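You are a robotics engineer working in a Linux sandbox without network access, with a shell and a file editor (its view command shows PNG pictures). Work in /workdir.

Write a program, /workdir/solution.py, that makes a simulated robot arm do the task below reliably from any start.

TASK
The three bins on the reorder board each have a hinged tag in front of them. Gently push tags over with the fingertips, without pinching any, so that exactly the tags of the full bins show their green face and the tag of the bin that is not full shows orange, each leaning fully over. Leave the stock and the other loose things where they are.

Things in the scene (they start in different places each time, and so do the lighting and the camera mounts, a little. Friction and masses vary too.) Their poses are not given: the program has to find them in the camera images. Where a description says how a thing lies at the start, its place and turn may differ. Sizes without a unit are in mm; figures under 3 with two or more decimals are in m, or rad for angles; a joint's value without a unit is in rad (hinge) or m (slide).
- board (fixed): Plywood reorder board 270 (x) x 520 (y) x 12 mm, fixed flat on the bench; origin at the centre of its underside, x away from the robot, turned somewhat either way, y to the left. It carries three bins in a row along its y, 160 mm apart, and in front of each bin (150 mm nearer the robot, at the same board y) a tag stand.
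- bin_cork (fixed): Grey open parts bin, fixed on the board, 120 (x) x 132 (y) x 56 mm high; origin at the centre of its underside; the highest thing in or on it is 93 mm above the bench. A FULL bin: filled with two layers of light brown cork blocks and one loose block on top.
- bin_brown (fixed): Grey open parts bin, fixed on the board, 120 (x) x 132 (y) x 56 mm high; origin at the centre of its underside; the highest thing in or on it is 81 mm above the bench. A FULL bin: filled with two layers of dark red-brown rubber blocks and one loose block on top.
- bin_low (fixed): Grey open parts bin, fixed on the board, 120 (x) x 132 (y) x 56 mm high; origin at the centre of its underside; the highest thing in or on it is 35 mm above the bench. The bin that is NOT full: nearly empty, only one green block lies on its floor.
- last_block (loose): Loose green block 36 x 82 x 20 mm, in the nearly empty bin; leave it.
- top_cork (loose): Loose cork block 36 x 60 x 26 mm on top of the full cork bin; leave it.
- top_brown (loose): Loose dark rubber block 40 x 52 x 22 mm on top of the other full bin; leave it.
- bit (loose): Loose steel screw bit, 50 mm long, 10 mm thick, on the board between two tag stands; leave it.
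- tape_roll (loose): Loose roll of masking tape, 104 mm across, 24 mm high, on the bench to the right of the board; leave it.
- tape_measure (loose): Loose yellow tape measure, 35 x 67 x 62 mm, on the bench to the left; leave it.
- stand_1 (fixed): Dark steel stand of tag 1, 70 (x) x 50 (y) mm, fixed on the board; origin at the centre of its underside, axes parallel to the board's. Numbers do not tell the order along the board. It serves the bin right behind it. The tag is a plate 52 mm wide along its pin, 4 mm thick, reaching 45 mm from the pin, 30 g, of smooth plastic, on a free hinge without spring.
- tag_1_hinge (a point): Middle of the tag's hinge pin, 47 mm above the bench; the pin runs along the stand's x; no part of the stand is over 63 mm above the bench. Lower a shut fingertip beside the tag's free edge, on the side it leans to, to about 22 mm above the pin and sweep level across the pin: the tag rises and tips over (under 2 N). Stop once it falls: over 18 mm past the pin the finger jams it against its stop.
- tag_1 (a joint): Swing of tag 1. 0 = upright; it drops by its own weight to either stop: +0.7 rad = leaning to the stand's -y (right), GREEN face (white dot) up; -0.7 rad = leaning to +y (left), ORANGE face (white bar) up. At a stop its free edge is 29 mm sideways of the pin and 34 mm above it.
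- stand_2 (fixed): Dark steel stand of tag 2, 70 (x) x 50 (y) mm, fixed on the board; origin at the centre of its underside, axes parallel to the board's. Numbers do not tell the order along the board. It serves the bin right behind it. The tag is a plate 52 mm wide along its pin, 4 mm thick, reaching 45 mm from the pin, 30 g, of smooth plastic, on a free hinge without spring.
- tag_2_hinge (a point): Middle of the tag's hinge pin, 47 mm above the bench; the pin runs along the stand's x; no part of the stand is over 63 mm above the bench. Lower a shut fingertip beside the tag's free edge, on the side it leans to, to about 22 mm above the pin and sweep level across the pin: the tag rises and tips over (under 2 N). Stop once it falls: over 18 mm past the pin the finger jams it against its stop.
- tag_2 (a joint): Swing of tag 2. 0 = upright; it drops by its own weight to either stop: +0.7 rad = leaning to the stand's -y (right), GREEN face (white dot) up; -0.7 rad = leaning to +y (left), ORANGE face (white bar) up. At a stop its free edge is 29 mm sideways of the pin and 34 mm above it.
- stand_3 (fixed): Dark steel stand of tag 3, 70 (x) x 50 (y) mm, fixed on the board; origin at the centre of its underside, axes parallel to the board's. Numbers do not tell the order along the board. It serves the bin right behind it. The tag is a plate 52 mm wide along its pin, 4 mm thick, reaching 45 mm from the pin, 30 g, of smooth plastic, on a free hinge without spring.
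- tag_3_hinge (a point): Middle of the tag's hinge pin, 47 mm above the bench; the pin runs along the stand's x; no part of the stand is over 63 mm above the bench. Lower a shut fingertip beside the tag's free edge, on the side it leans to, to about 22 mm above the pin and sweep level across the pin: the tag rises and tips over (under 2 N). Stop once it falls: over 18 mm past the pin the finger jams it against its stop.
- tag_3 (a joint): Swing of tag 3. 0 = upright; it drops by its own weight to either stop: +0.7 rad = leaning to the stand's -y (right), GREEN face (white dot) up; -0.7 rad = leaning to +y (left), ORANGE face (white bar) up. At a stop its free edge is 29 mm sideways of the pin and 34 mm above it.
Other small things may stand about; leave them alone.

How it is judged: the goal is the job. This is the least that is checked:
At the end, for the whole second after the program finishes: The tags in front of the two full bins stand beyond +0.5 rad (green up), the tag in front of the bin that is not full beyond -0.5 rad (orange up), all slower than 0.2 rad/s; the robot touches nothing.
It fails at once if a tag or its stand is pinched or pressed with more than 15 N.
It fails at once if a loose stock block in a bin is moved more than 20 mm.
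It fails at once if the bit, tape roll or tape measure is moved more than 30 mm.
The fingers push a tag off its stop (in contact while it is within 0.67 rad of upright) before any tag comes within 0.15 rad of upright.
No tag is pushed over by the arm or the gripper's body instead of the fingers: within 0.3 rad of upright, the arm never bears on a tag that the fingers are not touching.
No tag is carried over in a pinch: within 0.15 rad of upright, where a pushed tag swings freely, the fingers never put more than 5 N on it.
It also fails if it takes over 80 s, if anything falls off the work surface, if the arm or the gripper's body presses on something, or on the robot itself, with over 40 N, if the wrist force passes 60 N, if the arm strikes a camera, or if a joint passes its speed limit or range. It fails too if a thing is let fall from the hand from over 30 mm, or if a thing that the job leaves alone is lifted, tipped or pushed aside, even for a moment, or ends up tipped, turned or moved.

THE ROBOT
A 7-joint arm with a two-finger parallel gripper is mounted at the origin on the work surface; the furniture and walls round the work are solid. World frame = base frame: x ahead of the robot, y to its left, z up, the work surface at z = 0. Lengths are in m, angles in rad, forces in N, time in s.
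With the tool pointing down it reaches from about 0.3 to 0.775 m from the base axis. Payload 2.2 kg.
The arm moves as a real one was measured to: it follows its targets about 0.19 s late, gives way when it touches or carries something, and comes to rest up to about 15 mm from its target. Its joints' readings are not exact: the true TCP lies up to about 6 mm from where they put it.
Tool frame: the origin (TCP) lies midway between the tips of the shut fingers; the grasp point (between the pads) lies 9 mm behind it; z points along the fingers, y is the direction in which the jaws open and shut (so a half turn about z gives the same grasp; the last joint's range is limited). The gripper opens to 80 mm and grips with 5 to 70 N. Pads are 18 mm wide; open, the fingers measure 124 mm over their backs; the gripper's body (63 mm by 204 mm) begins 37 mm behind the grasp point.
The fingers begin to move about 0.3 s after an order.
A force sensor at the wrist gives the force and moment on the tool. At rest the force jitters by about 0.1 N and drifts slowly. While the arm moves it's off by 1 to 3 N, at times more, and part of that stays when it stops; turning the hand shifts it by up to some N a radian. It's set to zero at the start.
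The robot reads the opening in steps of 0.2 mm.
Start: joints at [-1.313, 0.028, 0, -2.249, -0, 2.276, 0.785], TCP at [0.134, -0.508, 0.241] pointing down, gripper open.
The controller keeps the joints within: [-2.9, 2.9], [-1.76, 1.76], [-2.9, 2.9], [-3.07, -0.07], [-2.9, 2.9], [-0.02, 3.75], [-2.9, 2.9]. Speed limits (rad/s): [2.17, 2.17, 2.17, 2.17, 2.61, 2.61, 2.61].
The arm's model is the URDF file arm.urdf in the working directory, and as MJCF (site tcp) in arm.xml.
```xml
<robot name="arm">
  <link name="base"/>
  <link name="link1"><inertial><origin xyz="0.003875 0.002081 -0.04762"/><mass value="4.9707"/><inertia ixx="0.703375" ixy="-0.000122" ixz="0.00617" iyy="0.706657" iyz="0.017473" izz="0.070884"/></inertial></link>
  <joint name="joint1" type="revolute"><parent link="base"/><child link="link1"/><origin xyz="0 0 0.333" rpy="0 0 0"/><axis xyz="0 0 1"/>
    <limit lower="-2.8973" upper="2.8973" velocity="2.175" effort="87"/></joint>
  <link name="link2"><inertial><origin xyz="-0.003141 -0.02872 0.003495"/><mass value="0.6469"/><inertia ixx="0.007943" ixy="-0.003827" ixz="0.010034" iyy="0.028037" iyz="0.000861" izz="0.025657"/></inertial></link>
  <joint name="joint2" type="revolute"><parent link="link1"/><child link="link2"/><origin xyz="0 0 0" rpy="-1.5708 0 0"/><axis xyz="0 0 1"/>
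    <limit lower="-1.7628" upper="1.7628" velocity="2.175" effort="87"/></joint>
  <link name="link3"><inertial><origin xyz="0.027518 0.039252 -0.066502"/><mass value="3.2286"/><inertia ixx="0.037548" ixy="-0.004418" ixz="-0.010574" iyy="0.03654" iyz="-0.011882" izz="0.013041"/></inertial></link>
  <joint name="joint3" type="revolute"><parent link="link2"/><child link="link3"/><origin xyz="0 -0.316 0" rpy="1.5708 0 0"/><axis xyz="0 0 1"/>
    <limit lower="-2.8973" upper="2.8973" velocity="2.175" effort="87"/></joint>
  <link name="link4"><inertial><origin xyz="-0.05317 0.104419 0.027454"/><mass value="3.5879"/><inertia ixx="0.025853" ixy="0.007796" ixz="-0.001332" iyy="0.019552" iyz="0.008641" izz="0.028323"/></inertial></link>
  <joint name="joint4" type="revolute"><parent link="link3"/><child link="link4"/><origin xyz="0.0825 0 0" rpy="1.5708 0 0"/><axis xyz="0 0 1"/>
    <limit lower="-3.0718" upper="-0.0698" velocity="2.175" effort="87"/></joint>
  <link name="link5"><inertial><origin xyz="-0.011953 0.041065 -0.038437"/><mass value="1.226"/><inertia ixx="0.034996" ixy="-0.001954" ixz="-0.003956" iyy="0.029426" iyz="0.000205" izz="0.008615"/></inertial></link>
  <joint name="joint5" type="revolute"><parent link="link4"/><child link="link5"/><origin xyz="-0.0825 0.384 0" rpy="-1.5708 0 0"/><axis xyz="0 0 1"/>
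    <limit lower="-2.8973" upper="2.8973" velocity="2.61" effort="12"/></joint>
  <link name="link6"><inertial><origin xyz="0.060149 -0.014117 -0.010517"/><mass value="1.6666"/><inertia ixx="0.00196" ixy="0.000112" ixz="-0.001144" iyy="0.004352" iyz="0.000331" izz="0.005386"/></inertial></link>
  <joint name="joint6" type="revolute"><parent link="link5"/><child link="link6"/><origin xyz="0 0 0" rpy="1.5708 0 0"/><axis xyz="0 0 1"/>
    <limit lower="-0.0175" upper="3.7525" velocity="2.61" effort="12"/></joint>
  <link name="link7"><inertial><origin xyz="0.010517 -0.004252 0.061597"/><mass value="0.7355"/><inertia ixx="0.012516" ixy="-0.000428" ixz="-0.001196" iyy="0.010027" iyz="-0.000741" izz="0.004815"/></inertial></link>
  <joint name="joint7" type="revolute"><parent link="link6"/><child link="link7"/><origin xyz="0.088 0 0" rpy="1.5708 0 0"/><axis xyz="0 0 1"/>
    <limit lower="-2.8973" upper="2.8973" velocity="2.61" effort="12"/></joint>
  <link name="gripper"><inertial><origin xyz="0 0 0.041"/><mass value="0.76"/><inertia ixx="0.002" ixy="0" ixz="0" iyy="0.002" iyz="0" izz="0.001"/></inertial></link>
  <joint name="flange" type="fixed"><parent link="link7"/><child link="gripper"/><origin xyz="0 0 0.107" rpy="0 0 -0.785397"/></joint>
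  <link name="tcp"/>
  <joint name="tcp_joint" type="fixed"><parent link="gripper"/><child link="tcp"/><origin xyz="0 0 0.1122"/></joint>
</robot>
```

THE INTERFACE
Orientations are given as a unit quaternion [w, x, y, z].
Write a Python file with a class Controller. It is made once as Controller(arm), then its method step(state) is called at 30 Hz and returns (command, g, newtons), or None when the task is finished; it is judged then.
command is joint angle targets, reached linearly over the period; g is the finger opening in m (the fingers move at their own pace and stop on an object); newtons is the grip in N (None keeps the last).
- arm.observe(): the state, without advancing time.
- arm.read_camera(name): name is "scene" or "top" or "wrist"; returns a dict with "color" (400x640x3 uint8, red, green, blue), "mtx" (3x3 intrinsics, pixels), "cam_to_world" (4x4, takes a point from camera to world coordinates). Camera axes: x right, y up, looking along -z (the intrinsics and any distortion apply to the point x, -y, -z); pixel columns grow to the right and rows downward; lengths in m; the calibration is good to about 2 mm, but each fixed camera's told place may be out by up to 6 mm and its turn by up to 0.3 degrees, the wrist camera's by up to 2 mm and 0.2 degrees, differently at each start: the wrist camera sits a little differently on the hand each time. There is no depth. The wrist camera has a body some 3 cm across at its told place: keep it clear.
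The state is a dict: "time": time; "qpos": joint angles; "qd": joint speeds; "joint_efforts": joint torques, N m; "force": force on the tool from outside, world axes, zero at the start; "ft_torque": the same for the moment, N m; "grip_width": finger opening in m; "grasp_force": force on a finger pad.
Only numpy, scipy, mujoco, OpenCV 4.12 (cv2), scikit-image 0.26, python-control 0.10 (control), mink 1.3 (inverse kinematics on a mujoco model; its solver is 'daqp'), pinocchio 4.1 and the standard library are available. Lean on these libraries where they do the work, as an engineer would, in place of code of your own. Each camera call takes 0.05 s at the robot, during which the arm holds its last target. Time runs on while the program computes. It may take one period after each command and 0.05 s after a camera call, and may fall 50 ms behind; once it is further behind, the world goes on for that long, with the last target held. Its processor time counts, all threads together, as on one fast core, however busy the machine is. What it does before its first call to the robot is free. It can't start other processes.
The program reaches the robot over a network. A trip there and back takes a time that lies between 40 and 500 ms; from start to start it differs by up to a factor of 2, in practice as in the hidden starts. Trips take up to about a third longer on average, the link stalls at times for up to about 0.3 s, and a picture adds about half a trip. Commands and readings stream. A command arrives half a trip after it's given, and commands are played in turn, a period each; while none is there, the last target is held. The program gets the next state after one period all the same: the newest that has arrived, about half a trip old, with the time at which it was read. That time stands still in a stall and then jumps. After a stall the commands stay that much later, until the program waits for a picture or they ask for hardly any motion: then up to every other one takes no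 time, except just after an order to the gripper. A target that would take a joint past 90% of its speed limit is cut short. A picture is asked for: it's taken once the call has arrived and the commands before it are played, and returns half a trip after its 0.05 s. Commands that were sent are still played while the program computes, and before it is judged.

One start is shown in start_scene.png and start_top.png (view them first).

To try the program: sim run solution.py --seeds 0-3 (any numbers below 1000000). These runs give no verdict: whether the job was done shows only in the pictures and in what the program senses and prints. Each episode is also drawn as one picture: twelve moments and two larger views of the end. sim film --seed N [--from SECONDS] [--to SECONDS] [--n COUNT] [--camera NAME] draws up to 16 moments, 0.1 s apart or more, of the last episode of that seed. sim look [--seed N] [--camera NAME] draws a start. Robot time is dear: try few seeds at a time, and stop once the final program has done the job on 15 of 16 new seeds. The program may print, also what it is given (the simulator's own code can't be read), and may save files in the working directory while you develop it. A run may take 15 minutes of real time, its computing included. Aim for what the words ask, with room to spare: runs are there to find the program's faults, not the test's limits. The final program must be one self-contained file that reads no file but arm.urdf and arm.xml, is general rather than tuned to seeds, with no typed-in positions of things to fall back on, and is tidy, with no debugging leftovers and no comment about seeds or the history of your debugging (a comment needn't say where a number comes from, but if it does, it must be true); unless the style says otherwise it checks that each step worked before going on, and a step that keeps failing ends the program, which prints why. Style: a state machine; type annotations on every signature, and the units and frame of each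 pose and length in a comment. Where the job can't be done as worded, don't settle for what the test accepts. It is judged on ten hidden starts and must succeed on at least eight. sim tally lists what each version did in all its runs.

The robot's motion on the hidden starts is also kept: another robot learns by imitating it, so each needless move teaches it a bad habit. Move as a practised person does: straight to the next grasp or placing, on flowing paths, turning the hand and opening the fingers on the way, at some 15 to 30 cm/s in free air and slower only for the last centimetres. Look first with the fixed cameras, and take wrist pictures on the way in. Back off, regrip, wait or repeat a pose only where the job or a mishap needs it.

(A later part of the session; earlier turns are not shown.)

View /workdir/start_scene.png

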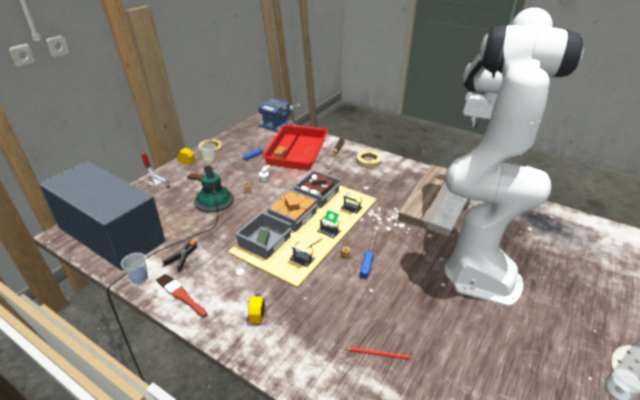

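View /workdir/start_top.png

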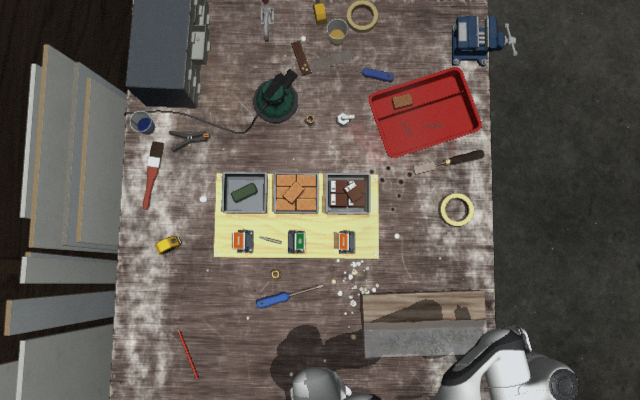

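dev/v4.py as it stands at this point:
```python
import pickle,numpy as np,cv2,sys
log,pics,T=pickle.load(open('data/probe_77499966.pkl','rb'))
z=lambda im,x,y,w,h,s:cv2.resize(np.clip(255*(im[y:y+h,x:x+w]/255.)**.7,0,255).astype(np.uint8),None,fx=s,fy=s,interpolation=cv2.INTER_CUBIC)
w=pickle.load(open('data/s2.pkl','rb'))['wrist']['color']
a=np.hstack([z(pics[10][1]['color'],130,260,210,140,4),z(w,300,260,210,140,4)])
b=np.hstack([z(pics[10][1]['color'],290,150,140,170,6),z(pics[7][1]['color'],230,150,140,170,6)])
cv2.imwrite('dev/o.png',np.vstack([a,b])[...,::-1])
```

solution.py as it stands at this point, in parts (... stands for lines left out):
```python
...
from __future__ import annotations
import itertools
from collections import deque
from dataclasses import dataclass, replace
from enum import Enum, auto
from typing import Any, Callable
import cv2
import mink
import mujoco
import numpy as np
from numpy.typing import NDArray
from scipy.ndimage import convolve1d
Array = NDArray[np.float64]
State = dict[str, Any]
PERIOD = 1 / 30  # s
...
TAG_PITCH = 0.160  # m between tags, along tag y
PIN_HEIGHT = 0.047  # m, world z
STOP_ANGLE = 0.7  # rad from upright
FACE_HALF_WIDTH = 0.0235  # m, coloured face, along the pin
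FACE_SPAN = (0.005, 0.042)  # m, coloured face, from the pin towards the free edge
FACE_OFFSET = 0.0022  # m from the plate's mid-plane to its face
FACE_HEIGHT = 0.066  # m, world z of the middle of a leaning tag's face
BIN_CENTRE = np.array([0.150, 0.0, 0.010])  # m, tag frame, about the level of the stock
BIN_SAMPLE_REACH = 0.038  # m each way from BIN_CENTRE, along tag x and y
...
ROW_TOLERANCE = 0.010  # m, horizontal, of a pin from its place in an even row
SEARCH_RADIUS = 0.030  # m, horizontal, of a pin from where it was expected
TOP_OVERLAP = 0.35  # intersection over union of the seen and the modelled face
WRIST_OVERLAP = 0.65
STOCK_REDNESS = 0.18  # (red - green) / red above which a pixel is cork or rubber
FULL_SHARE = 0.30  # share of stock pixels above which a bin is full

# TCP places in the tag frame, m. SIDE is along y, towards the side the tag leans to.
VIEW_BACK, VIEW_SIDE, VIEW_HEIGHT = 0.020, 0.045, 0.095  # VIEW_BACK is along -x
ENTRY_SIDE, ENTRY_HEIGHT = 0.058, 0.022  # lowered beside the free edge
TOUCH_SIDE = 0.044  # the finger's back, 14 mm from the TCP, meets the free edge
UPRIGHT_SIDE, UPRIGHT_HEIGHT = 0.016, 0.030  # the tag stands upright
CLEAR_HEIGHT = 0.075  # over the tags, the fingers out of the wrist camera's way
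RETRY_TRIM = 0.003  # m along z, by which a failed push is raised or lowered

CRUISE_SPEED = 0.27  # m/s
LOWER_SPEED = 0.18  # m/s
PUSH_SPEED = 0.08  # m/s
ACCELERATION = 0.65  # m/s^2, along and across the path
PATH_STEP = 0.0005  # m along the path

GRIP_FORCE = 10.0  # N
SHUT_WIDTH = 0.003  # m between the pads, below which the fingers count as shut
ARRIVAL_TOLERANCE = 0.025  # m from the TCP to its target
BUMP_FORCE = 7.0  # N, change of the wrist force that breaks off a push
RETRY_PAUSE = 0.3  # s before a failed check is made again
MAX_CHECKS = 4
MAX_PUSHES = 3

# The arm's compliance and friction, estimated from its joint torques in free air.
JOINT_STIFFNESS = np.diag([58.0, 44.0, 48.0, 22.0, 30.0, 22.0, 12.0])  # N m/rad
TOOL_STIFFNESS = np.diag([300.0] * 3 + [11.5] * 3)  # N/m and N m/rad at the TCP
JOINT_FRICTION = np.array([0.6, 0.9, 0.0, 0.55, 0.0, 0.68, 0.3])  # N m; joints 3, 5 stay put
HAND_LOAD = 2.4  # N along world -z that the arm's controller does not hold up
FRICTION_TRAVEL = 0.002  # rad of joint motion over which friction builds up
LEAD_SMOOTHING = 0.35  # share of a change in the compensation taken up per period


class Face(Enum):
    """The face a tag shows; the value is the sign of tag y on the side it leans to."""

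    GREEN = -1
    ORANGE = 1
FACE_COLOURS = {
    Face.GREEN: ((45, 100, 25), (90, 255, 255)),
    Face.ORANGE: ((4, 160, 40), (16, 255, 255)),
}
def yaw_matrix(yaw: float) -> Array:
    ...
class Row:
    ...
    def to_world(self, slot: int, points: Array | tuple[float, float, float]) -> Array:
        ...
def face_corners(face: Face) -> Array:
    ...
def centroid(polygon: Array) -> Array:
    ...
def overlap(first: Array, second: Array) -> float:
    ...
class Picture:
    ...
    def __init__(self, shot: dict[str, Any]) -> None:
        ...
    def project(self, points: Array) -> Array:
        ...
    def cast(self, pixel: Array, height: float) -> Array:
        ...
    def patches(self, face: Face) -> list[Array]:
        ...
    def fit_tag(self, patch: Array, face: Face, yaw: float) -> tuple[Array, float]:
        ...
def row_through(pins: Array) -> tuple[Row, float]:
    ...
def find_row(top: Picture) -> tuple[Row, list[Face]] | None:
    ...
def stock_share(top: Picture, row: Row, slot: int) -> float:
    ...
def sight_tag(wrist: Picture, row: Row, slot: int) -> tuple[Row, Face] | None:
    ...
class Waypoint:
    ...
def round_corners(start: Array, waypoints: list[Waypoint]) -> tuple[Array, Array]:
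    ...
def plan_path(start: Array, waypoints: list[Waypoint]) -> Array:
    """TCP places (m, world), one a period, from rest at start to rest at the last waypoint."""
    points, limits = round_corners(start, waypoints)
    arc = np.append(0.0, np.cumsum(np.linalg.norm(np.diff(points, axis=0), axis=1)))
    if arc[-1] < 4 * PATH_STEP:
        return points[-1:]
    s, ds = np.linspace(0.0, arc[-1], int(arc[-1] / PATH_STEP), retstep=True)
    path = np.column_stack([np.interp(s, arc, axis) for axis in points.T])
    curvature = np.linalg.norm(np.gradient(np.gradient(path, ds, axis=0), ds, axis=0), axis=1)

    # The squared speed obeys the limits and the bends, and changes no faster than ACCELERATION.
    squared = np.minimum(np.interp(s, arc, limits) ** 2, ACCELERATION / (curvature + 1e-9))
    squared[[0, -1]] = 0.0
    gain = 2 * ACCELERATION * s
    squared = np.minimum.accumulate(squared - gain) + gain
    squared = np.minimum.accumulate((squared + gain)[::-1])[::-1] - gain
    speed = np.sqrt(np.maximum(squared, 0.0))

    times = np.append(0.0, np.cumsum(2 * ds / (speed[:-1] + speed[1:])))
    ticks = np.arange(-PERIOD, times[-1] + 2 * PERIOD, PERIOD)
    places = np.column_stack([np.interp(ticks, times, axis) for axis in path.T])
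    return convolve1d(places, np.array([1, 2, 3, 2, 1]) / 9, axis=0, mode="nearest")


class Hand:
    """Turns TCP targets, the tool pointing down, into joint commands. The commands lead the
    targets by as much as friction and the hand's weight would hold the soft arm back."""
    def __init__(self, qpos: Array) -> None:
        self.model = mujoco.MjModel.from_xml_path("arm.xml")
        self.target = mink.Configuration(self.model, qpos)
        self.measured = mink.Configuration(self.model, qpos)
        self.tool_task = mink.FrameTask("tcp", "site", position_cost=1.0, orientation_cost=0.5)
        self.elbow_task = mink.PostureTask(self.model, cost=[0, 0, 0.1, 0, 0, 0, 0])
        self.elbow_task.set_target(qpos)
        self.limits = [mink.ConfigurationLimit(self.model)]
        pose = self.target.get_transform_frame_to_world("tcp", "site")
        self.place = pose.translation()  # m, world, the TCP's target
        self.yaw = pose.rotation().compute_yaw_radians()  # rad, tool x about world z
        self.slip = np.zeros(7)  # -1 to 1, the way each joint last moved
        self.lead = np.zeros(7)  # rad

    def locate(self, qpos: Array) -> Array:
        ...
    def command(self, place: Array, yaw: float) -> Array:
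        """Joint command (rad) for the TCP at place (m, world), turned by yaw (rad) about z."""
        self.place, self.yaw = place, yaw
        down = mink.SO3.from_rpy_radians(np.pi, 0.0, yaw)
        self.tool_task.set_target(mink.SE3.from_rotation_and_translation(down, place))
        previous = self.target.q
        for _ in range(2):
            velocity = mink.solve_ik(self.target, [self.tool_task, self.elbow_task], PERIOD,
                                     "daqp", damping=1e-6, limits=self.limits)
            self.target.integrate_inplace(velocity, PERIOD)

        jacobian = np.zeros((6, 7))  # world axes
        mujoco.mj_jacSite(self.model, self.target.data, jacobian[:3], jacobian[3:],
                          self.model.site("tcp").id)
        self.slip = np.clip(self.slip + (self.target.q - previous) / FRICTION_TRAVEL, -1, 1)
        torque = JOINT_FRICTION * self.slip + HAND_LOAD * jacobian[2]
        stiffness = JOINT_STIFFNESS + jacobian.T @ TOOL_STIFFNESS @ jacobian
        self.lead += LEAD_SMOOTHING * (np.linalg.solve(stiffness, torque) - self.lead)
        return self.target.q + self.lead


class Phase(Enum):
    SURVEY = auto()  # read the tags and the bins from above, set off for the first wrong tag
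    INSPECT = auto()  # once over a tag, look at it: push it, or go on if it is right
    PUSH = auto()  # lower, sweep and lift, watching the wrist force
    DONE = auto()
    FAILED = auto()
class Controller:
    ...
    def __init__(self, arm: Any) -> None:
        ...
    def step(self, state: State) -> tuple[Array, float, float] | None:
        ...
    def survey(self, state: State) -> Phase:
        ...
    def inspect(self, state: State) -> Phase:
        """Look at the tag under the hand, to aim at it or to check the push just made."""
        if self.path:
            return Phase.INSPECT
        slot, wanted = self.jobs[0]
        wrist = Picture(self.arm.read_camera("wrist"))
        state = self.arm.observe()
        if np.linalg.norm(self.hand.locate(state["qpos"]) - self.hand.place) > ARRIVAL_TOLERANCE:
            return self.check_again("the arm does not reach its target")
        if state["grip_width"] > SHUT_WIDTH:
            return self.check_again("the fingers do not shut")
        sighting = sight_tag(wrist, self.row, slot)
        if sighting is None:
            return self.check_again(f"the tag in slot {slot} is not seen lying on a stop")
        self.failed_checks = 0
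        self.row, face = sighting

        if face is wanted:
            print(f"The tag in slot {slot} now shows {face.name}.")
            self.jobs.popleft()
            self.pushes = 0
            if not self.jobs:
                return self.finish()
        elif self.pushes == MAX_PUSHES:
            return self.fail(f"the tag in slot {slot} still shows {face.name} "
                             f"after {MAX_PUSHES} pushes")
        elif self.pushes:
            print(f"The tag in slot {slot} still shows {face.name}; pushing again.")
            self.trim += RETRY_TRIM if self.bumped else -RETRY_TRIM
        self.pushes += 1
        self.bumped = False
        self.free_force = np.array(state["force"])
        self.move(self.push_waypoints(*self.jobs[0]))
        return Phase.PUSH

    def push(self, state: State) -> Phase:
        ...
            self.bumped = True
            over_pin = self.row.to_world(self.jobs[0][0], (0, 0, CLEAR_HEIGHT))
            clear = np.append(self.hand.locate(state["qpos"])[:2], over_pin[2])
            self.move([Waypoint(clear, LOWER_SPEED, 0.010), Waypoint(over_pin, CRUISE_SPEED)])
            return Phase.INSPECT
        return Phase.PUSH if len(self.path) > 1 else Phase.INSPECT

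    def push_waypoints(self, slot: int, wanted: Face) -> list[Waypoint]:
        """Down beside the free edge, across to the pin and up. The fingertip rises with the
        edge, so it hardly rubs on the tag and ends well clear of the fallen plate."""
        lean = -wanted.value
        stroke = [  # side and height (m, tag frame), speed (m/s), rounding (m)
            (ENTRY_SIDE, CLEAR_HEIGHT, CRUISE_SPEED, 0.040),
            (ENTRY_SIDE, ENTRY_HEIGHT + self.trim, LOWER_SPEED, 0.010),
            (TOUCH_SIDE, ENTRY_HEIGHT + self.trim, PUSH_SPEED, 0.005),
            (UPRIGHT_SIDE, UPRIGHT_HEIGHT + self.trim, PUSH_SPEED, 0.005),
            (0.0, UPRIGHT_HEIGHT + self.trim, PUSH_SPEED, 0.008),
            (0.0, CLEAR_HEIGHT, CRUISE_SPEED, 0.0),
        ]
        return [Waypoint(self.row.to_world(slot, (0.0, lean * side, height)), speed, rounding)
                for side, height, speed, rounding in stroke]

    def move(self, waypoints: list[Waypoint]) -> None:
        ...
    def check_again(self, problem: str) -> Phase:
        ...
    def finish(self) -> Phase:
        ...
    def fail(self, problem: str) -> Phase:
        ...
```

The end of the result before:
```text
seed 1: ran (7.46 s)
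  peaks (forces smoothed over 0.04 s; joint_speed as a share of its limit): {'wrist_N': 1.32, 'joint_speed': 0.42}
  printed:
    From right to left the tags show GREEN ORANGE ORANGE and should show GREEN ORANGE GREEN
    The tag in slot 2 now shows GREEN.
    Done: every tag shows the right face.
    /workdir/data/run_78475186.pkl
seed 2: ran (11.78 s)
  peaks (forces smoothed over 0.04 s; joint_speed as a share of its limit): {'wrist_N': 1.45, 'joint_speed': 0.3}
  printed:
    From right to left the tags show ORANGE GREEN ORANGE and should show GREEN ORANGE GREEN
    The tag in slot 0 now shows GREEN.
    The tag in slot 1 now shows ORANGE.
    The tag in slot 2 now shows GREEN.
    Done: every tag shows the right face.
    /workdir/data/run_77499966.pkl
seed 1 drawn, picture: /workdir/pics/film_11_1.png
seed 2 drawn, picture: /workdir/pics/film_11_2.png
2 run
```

```bash
cd /workdir; cat > dev/plot.py <<'E'
import sys,pickle;sys.path.insert(0,'.')
from solution import *
import matplotlib;matplotlib.use('Agg');import matplotlib.pyplot as plt
fs=sys.argv[1:];f,a=plt.subplots(len(fs),3,figsize=(20,4*len(fs)),squeeze=False,gridspec_kw={'width_ratios':[1.3,1,1]})
for k,n in enumerate(fs):
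    log,pics=pickle.load(open(f'data/run_{n}.pkl','rb'));h=Hand(log[0]['qpos'])
    t=np.array([l['time'] for l in log]);P=np.array([h.locate(l['qpos']) for l in log]);R=np.array([l['ref'] for l in log]);F=np.array([l['force'] for l in log])
    idx=[p[0] for p in pics if p[1]=='wrist']
    for i0,i1 in zip(idx,idx[1:]):
        l=log[i0];row=Row(l['centre'],l['yaw']);o=row.to_world(l['slot'],(0,0,0));M=yaw_matrix(row.yaw)
        r=(R[i0:i1]-o)@M*1e3;p=(P[i0:i1+3]-o)@M*1e3;a[k,0].plot(r[:,1],r[:,2],'k:');a[k,0].plot(p[:,1],p[:,2],'.-')
        m=(abs(p[:,1])<48)&(p[:,2]<36);print(n,l['slot'],'x',p[m,0].round(1)[::4],'z',p[m,2].round(1)[::4])
    for s in (1,-1): a[k,0].plot([0,s*29],[0,34],'g')
    a[k,0].set_xlim(-110,110);a[k,0].set_ylim(0,100);a[k,0].set_aspect(1);a[k,0].grid()
    a[k,1].plot(t[1:],np.linalg.norm(np.diff(P,axis=0),axis=1)/np.maximum(np.diff(t),1e-3),'.-');a[k,2].plot(t,F)
plt.tight_layout();plt.savefig('dev/p.png',dpi=80)
E
python dev/plot.py 78475186 77499966; sim film --seed 2 --from 3.4 --to 5.0 --n 16 --camera wrist
```

View /workdir/dev/p.png

View /workdir/pics/film_11_2.png

```text
78475186 2 x [-1.9  1.2  3.   3.1  2.8  3.5] z [17.1 19.2 23.1 26.1 28.3 33.9]
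77499966 0 x [-0.6  2.3  3.1  3.1  2.7] z [17.9 21.6 25.7 28.7 31.1]
77499966 1 x [-1.7  1.4  2.7  2.9  2.5] z [18.5 21.3 25.1 28.2 30.3]
77499966 2 x [-1.2  2.   3.3  3.4  3.1  4. ] z [18.  19.8 23.5 26.5 28.7 35. ]
picture: /workdir/pics/part_1_2.png
```

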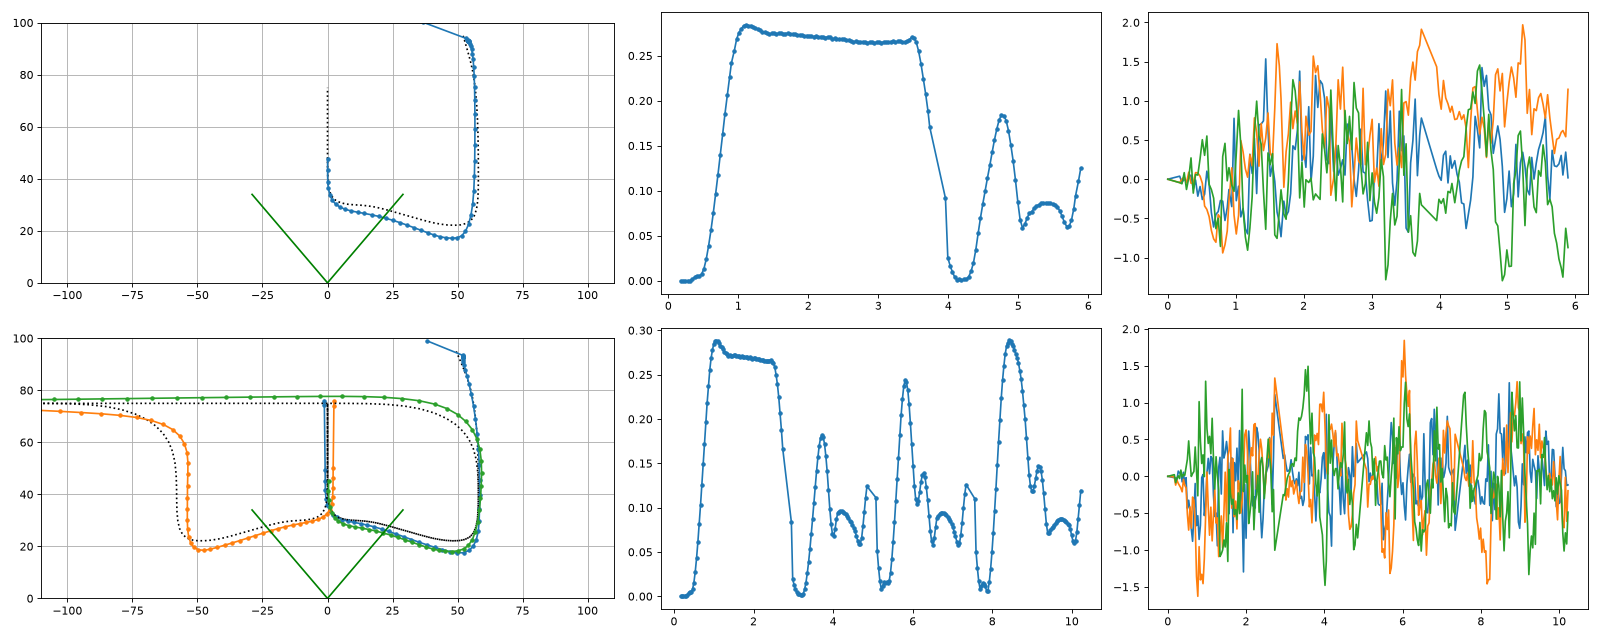

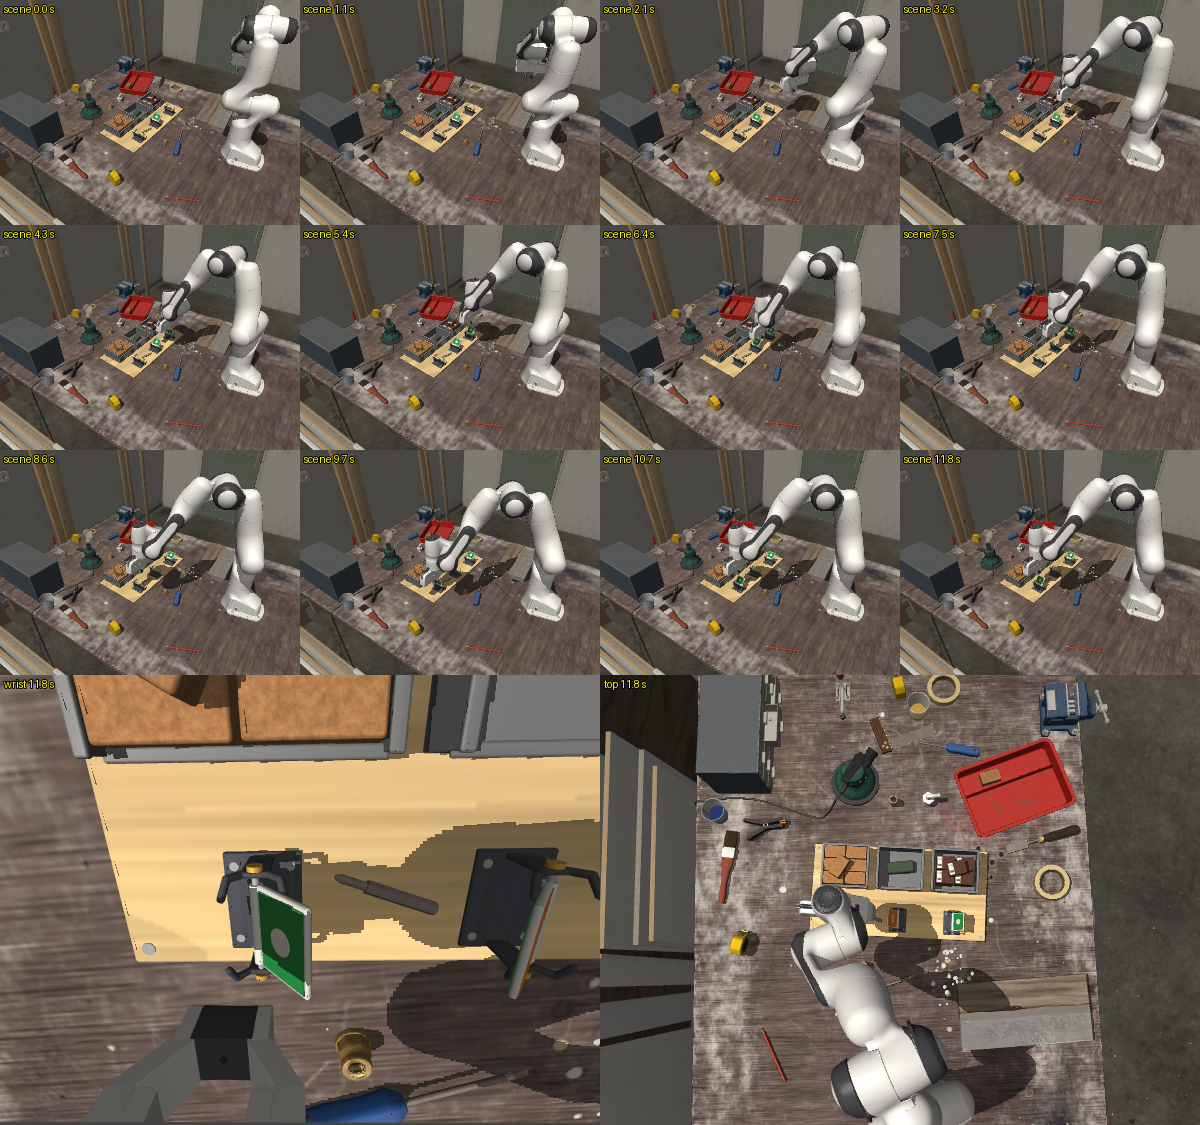

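View /workdir/pics/part_1_2.png

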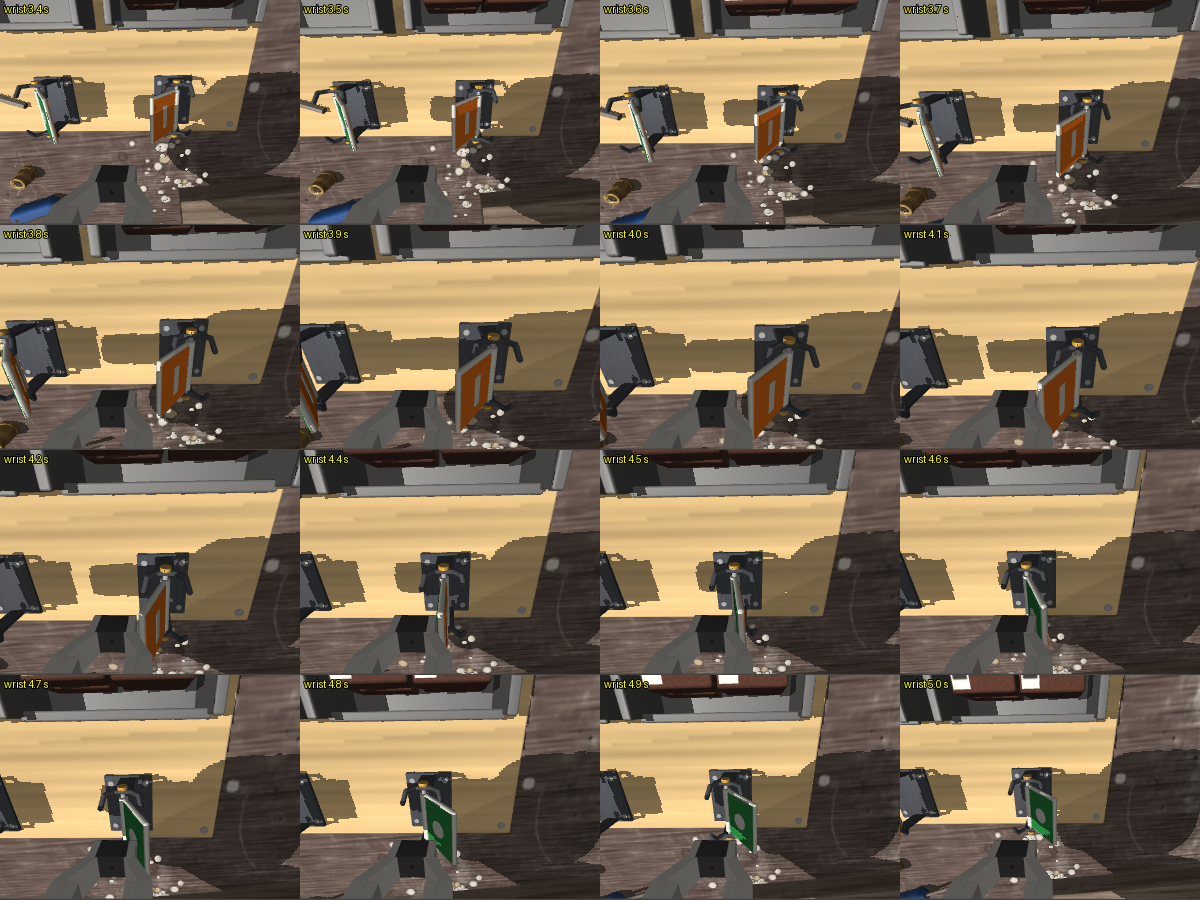

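```bash
cd /workdir; python - <<'E'
s=open('solution.py').read()
def rep(a,b):
    global s
    assert s.count(a)==1,a
    s=s.replace(a,b)
rep("VIEW_BACK, VIEW_SIDE, VIEW_HEIGHT = 0.020, 0.045, 0.095","VIEW_BACK, VIEW_SIDE, VIEW_HEIGHT = 0.030, 0.040, 0.095")
rep("ENTRY_SIDE, ENTRY_HEIGHT = 0.058, 0.022","ENTRY_SIDE, ENTRY_HEIGHT = 0.060, 0.023")
rep("RETRY_TRIM =","ONWARD = 0.040  # m along y towards the next tag, where a push is checked in passing\nRETRY_TRIM =")
rep("ACCELERATION = 0.65","END_SPEED = 0.04  # m/s at the ends of a path; the arm's lag carries it across a picture\nACCELERATION = 0.65")
rep("FRICTION_TRAVEL =","INERTIA_SHARE = 0.5  # of the inertial torque; the arm's damping absorbs the rest\nFRICTION_TRAVEL =")
rep("from rest at start to rest at the last waypoint","along the rounded path from start")
rep("squared[[0, -1]] = 0.0","squared[[0, -1]] = END_SPEED**2")
rep("ticks = np.arange(-PERIOD, times[-1] + 2 * PERIOD, PERIOD)","ticks = np.linspace(0.0, times[-1], int(times[-1] / PERIOD) + 2)")
rep("""    return convolve1d(places, np.array([1, 2, 3, 2, 1]) / 9, axis=0, mode="nearest")
""","""    padded = np.pad(places, ((2, 2), (0, 0)), mode="reflect", reflect_type="odd")
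    return convolve1d(padded, np.array([1, 2, 3, 2, 1]) / 9, axis=0)[3:-2]
""")
rep("friction and the hand's weight would hold the soft arm back.","friction, inertia and the hand's weight hold the soft arm back.")
rep("        self.slip = np.zeros(7)","        self.stride = np.zeros(7)  # rad, the targets' change over the last period\n        self.slip = np.zeros(7)")
rep("""        self.slip = np.clip(self.slip + (self.target.q - previous) / FRICTION_TRAVEL, -1, 1)
        torque = JOINT_FRICTION * self.slip + HAND_LOAD * jacobian[2]
""","""        stride = self.target.q - previous
        inertial = np.zeros(7)  # N m
        mujoco.mj_forward(self.model, self.target.data)
        mujoco.mj_mulM(self.model, self.target.data, inertial, (stride - self.stride) / PERIOD**2)
        self.stride = stride
        self.slip = np.clip(self.slip + stride / FRICTION_TRAVEL, -1, 1)
        torque = JOINT_FRICTION * self.slip + INERTIA_SHARE * inertial + HAND_LOAD * jacobian[2]
""")
rep("self.move(self.push_waypoints(*self.jobs[0]))","self.move(self.push_waypoints())")
rep("def push_waypoints(self, slot: int, wanted: Face)","def push_waypoints(self)")
rep("        lean = -wanted.value\n","        slot, wanted = self.jobs[0]\n        lean = -wanted.value\n")
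rep("""            (0.0, CLEAR_HEIGHT, CRUISE_SPEED, 0.0),
        ]
""","""            (0.0, CLEAR_HEIGHT, CRUISE_SPEED, 0.025),
        ]
        if len(self.jobs) > 1:
            onward = ONWARD * np.sign(self.jobs[1][0] - slot)
            stroke.append((lean * onward, CLEAR_HEIGHT, CRUISE_SPEED, 0.0))
""")
open('solution.py','w').write(s)
E
cat > dev/off.py <<'E'
# offline stand-in for the arm (fitted model), vision stubbed
import sys,pickle;sys.path.insert(0,'.')
import solution as S
from solution import *
import matplotlib;matplotlib.use('Agg');import matplotlib.pyplot as plt
Kq=np.diag([58,44,48,22,30,22,12.]);Kx=np.diag([300]*3+[11.5]*3);Dq=np.diag([7.2,7.7,5,4.9,3,1.8,1.4]);Dx=np.diag([27.7]*3+[1.6]*3)
class Sim:
    def __init__(s):
        s.m=m=mujoco.MjModel.from_xml_path('arm.xml');m.opt.gravity[:]=0;m.opt.timestep=1/600;m.dof_frictionloss[:]=[.7,1,.67,.6,.4,.72,.32];m.dof_solimp[:,:2]=.999;m.opt.noslip_iterations=3
        s.d=mujoco.MjData(m);s.d.qpos[:]=s.c=np.array([-1.313,.028,0,-2.249,0,2.276,.785]);mujoco.mj_forward(m,s.d);s.P=[]
    def play(s,c):
        J=np.zeros((6,7))
        for i in range(20):
            mujoco.mj_jacSite(s.m,s.d,J[:3],J[3:],0);cc=s.c+(c-s.c)*(i+1)/20
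            s.d.qfrc_applied[:]=(Kq+J.T@Kx@J)@(cc-s.d.qpos)-(Dq+J.T@Dx@J)@s.d.qvel-2.4*J[2];mujoco.mj_step(s.m,s.d)
        s.c=c;s.P.append(s.d.site_xpos[0].copy())
    def observe(s): return dict(qpos=s.d.qpos.copy(),force=np.zeros(3),grip_width=0)
    def read_camera(s,n):
        for _ in range(6): s.play(s.c)
        return pickle.load(open('data/s2.pkl','rb'))['top']
f,a=plt.subplots(4,3,figsize=(20,14))
for k,(sh,ls) in enumerate(((0,.35),(.5,.35),(1,.35),(.7,.5))):
    S.INERTIA_SHARE=sh;S.LEAD_SMOOTHING=ls;sim=Sim();c=Controller(sim)
    S.sight_tag=lambda w,row,slot:(row,c.jobs[0][1] if c.pushes else Face(-c.jobs[0][1].value))
    R=[];C=[]
    while (r:=c.step(sim.observe())): sim.play(r[0]);R.append(c.hand.place);C.append(c.hand.locate(r[0]))
    M=yaw_matrix(c.row.yaw);P=(np.array(sim.P)-c.row.centre)@M*1e3;R=(np.array(R)-c.row.centre)@M*1e3
    a[k,0].plot(R[:,1],R[:,2],'k:',P[:,1],P[:,2]);a[k,0].set_xlim(-200,240);a[k,0].set_ylim(10,110);a[k,0].grid();a[k,1].plot(np.arange(len(P)-1)/30,np.linalg.norm(np.diff(P,axis=0),axis=1)*30);a[k,2].plot(np.linalg.norm(np.diff(C,axis=0),axis=1)*30)
    print(sh,ls,[(P[(abs(P[:,1]-y)<70),2].min().round(1),abs(P[(abs(P[:,1]-y)<70)&(abs(P[:,2]-38)<5),1]-y).max().round(1)) for y in (-160,0,160)])
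plt.tight_layout();plt.savefig('dev/p.png',dpi=80)
E
python dev/off.py | grep '^[01]'
```

View /workdir/dev/p.png

```text
0 0.35 [(np.float64(19.2), np.float64(61.1)), (np.float64(19.8), np.float64(56.5)), (np.float64(19.6), np.float64(62.3))]
0.5 0.35 [(np.float64(23.3), np.float64(59.9)), (np.float64(23.4), np.float64(58.7)), (np.float64(22.9), np.float64(59.3))]
1 0.35 [(np.float64(27.0), np.float64(58.7)), (np.float64(26.9), np.float64(61.5)), (np.float64(25.3), np.float64(56.6))]
0.7 0.5 [(np.float64(24.7), np.float64(59.3)), (np.float64(25.0), np.float64(59.7)), (np.float64(24.3), np.float64(58.6))]
```

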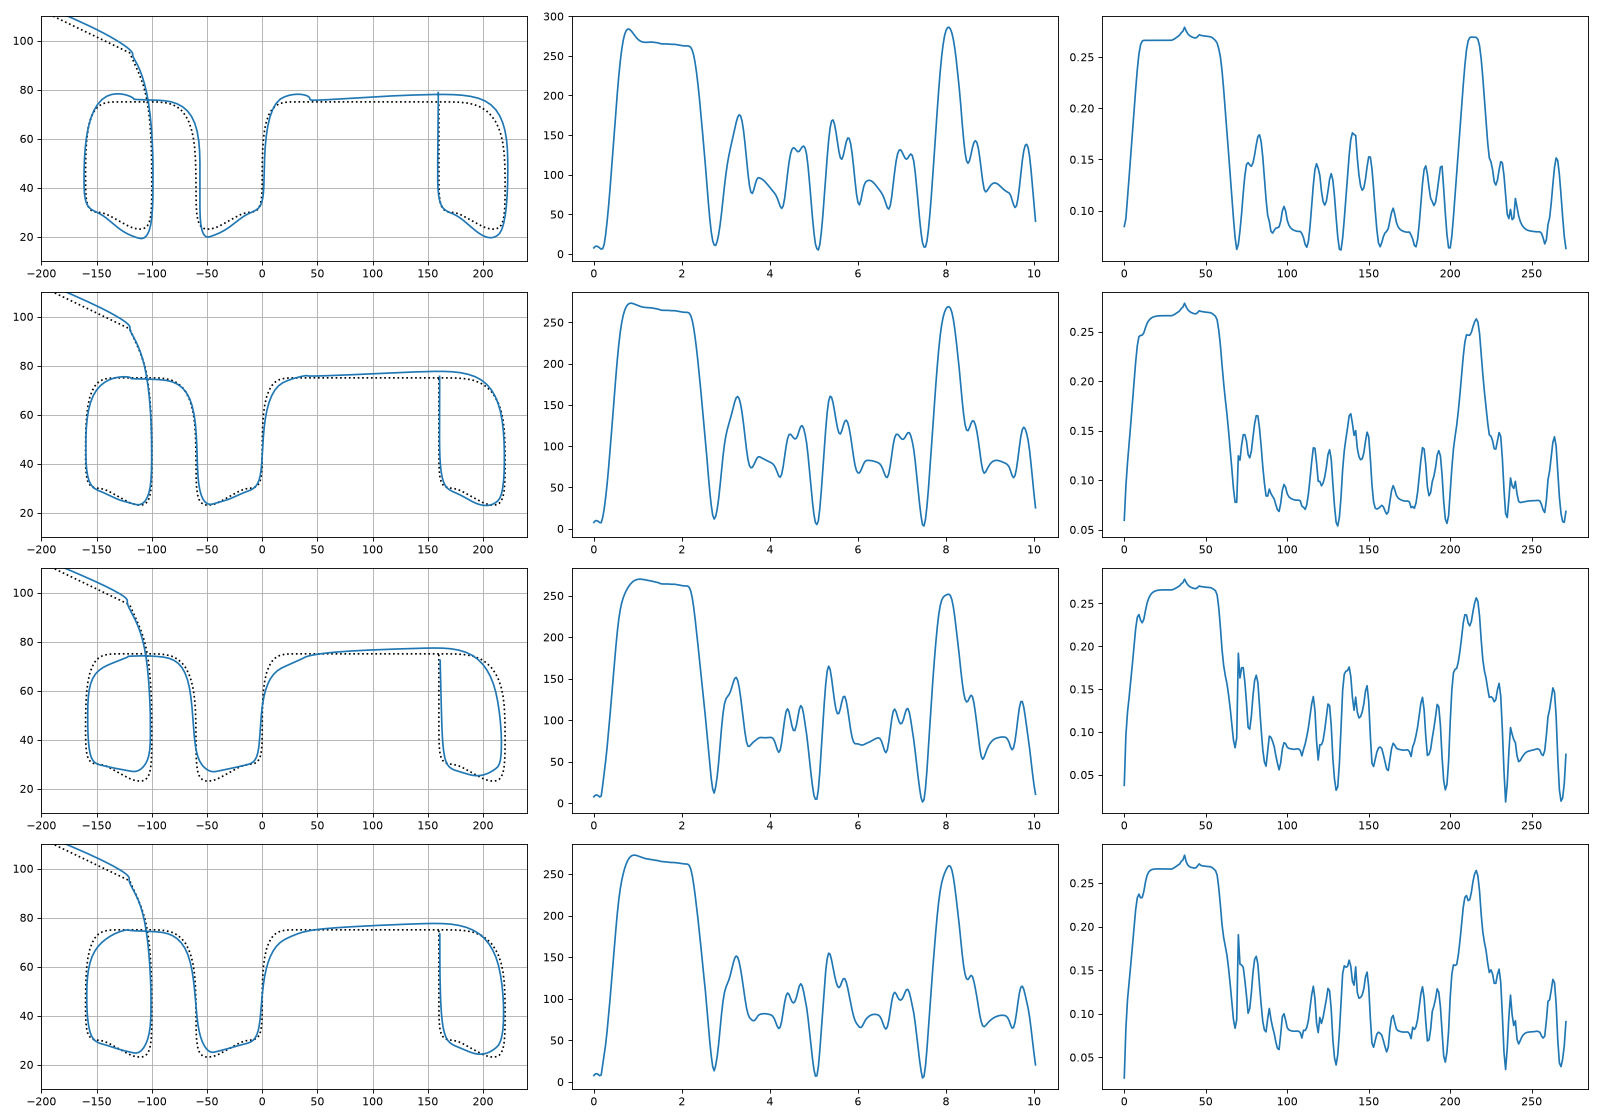

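```bash
cd /workdir; sed -i 's/ENTRY_HEIGHT = 0.060, 0.023/ENTRY_HEIGHT = 0.060, 0.022/; s/ARRIVAL_TOLERANCE = 0.025/ARRIVAL_TOLERANCE = 0.040/' solution.py
mkdir -p data/look; for s in $(seq 8 67); do p=$(sim look --seed $s --camera top | sed 's/picture: //'); mv $p data/look/$s.png; done
cat > dev/t2.py <<'E'
import sys,pickle,time;sys.path.insert(0,'.')
import solution as S
from solution import *
c=pickle.load(open('data/s0.pkl','rb'))['top'];ims=[]
pics={s:cv2.imread(f'data/look/{s}.png')[...,::-1] for s in range(8,68)}
for s,im in pics.items():
    top=Picture(dict(c,color=im));r=find_row(top)
    if r is None: print(s,'NONE');continue
    row,faces=r;sh=[stock_share(top,row,k) for k in range(3)]
    fits=sorted([round(top.fit_tag(p,f,0)[1],2) for f in Face for p in top.patches(f)])[::-1]
    print(s,row.centre.round(2)[:2],round(row.yaw,2),''.join(f.name[0] for f in faces),''.join('G' if x>.3 else 'O' for x in sh),np.round(sh,2),fits[:5])
    u=top.project(row.to_world(1,(0.06,0,0))[None])[0].astype(int);o=im[u[1]-55:u[1]+55,u[0]-95:u[0]+95].copy();cv2.putText(o,str(s),(0,12),0,.45,(255,255,255));ims.append(o)
cv2.imwrite('dev/o.png',np.vstack([np.hstack(ims[k:k+6]) for k in range(0,len(ims)-5,6)])[...,::-1])
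for so,sg in ((130,60),(140,80),(150,90),(160,100),(170,120),(180,135),(190,150)):
    S.FACE_COLOURS[Face.ORANGE]=((4,so,40),(16,255,255));S.FACE_COLOURS[Face.GREEN]=((45,sg,25),(90,255,255))
    print(so,sg,[s for s,im in pics.items() if find_row(Picture(dict(c,color=im))) is None])
E
python dev/t2.py
```

View /workdir/dev/o.png

```text
8 [0.48 0.03] 0.03 OGO GGO [0.8 1.  0. ] [0.75, 0.73, 0.72, 0.35, 0.17]
9 [0.52 0.02] 0.12 GOO GGO [0.78 1.   0.  ] [0.77, 0.74, 0.72, 0.36, 0.1]
10 [0.5  0.07] -0.25 OGO GGO [1.   0.74 0.  ] [0.73, 0.7, 0.65, 0.37, 0.25]
11 [ 0.45 -0.03] -0.12 OOG GOG [1.   0.   0.74] [0.8, 0.8, 0.74, 0.38, 0.1]
12 [0.48 0.12] -0.01 GOO GOG [1.   0.   0.66] [0.74, 0.73, 0.7, 0.35, 0.1]
13 [0.49 0.11] -0.04 GOO OGG [0.  1.  0.7] [0.74, 0.73, 0.67, 0.47, 0.46]
14 [0.51 0.01] 0.09 OGO GGO [1.   0.73 0.  ] [0.8, 0.75, 0.72, 0.35, 0.1]
15 [0.5 0.1] 0.13 OGO GGO [0.78 0.99 0.  ] [0.74, 0.7, 0.7]
16 [0.49 0.07] -0.02 GOO GOG [0.66 0.   1.  ] [0.75, 0.7, 0.65, 0.36, 0.1]
17 [ 0.47 -0.03] -0.0 OOG GGO [0.77 0.99 0.  ] [0.73, 0.72, 0.67, 0.34, 0.24]
18 [0.51 0.06] -0.0 OOG OGG [0.   1.   0.68] [0.66, 0.63, 0.61, 0.36, 0.1]
19 [0.5  0.12] 0.02 GOO OGG [0.   1.   0.75] [0.73, 0.66, 0.62, 0.2]
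20 [0.53 0.05] 0.13 OGO GGO [0.74 0.99 0.  ] [0.73, 0.68, 0.66, 0.25, 0.1]
21 [0.5  0.16] 0.02 OOG GOG [1.   0.   0.72] [0.71, 0.69, 0.66]
22 [ 0.43 -0.06] -0.11 OGO OGG [0.   1.   0.75] [0.75, 0.73, 0.7, 0.35, 0.1]
23 [0.53 0.09] 0.1 OOG OGG [0.   0.76 1.  ] [0.74, 0.74, 0.71, 0.34, 0.17]
24 [0.52 0.09] -0.29 GOO GGO [0.8 1.  0. ] [0.76, 0.74, 0.72, 0.34, 0.1]
25 [0.52 0.08] 0.08 OGO OGG [0.   0.99 0.76] [0.73, 0.65, 0.63]
26 [0.46 0.05] -0.07 OOG OGG [0.  0.7 1. ] [0.72, 0.69, 0.69, 0.11]
27 [0.49 0.1 ] -0.19 GOO GOG [1.  0.  0.7] [0.77, 0.75, 0.73, 0.34, 0.1]
28 [0.45 0.17] 0.37 OOG GGO [1.   0.77 0.  ] [0.66, 0.64, 0.63, 0.21, 0.1]
29 [0.47 0.05] 0.04 OOG GOG [1.   0.   0.78] [0.74, 0.68, 0.61, 0.35, 0.1]
30 [0.45 0.06] -0.12 GOO GGO [0.8 1.  0. ] [0.76, 0.72, 0.7, 0.24, 0.17]
31 [ 0.52 -0.  ] -0.05 OOG GGO [0.73 1.   0.  ] [0.75, 0.68, 0.67, 0.35, 0.1]
32 [0.44 0.07] 0.05 OGO OGG [0.   0.71 1.  ] [0.78, 0.68, 0.65, 0.29, 0.1]
33 [0.43 0.14] 0.11 OOG OGG [0.   0.68 1.  ] [0.73, 0.7, 0.66, 0.24, 0.1]
34 [0.48 0.06] 0.14 OGO GOG [0.79 0.   1.  ] [0.75, 0.73, 0.69]
35 [0.49 0.13] -0.06 GOO OGG [0.   0.74 1.  ] [0.79, 0.76, 0.65]
36 [0.51 0.11] 0.12 OOG OGG [0.   0.68 1.  ] [0.72, 0.71, 0.68, 0.35, 0.12]
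37 [0.51 0.15] 0.21 OGO GGO [1.   0.74 0.  ] [0.74, 0.74, 0.67, 0.35, 0.35]
38 [0.48 0.03] 0.02 GOO OGG [0.   0.99 0.72] [0.77, 0.73, 0.71, 0.62, 0.44]
39 [0.54 0.09] 0.06 OGO GGO [0.78 1.   0.  ] [0.74, 0.73, 0.69, 0.36, 0.1]
40 [0.52 0.03] -0.2 OGO GGO [1.   0.76 0.  ] [0.77, 0.74, 0.7, 0.1]
41 [0.5  0.06] -0.31 OOG GGO [1.   0.79 0.  ] [0.69, 0.68, 0.57, 0.32]
42 [0.51 0.1 ] 0.18 GOO OGG [0.   0.99 0.76] [0.77, 0.7, 0.7]
43 [ 0.51 -0.02] 0.04 GOO GGO [1.   0.78 0.  ] [0.73, 0.73, 0.67, 0.35, 0.1]
44 [ 0.53 -0.02] 0.19 OOG GOG [0.74 0.   1.  ] [0.74, 0.73, 0.69, 0.35, 0.1]
45 [0.48 0.04] 0.09 GOO GOG [0.7 0.  1. ] [0.79, 0.75, 0.73, 0.34, 0.1]
46 [ 0.53 -0.02] -0.01 GOO GOG [0.73 0.   1.  ] [0.76, 0.75, 0.69, 0.35, 0.1]
47 [0.5  0.12] -0.01 GOO GOG [1.   0.   0.74] [0.78, 0.72, 0.66, 0.34, 0.1]
48 [0.5  0.17] 0.16 GOO GOG [1.   0.   0.71] [0.74, 0.74, 0.73, 0.35, 0.2]
49 [ 0.46 -0.03] -0.15 OGO OGG [0.   1.   0.69] [0.77, 0.73, 0.69, 0.57, 0.19]
50 [0.52 0.05] 0.28 OOG GGO [1.   0.78 0.  ] [0.68, 0.67, 0.64, 0.34, 0.1]
51 [0.55 0.1 ] 0.28 OOG OGG [0.   1.   0.79] [0.71, 0.67, 0.62, 0.35, 0.2]
52 [0.51 0.09] 0.17 GOO GGO [0.78 1.   0.  ] [0.79, 0.75, 0.72, 0.27, 0.1]
53 [0.5  0.03] 0.27 GOO OGG [0.   1.   0.74] [0.75, 0.71, 0.7, 0.29, 0.1]
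54 [ 0.48 -0.  ] 0.17 GOO OGG [0.   1.   0.69] [0.71, 0.7, 0.65]
55 [0.51 0.1 ] -0.09 OOG GGO [1.   0.76 0.  ] [0.77, 0.72, 0.69, 0.35, 0.1]
56 [0.51 0.07] -0.2 OGO OGG [0.  1.  0.7] [0.74, 0.71, 0.68, 0.16, 0.1]
57 [0.47 0.11] 0.21 GOO GOG [1.   0.   0.68] [0.75, 0.73, 0.73, 0.33, 0.1]
58 [0.48 0.06] 0.02 OGO OGG [0.   0.68 1.  ] [0.73, 0.68, 0.61, 0.26]
59 [0.51 0.09] 0.11 GOO OGG [0.   0.72 1.  ] [0.77, 0.75, 0.72, 0.32, 0.11]
60 [ 0.49 -0.03] 0.03 OOG GOG [1.   0.   0.82] [0.74, 0.7, 0.67]
61 [0.5  0.11] 0.05 GOO GOG [1.   0.   0.72] [0.78, 0.74, 0.63, 0.1]
62 [0.48 0.08] 0.16 GOO OGG [0.   0.79 1.  ] [0.8, 0.77, 0.76, 0.35, 0.1]
63 [0.47 0.14] -0.2 OGO OGG [0.   0.75 1.  ] [0.76, 0.74, 0.67, 0.37, 0.25]
64 [0.49 0.1 ] -0.03 OOG GOG [1.   0.   0.74] [0.73, 0.69, 0.67, 0.36, 0.1]
65 [0.48 0.01] 0.17 OOG GOG [0.8 0.  1. ] [0.75, 0.69, 0.68, 0.17, 0.1]
66 [0.51 0.02] 0.19 OGO OGG [0.   0.75 1.  ] [0.74, 0.73, 0.7, 0.36, 0.1]
67 [ 0.52 -0.05] -0.34 OGO GOG [0.78 0.   1.  ] [0.71, 0.66, 0.65, 0.35, 0.15]
130 60 []
140 80 []
150 90 []
160 100 []
170 120 [10, 21, 35, 36, 41, 63]
180 135 [10, 15, 21, 25, 34, 35, 36, 41, 49, 54, 58, 63]
190 150 [10, 13, 15, 17, 18, 19, 21, 25, 26, 30, 34, 35, 36, 37, 40, 41, 42, 49, 50, 54, 58, 60, 63]
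```

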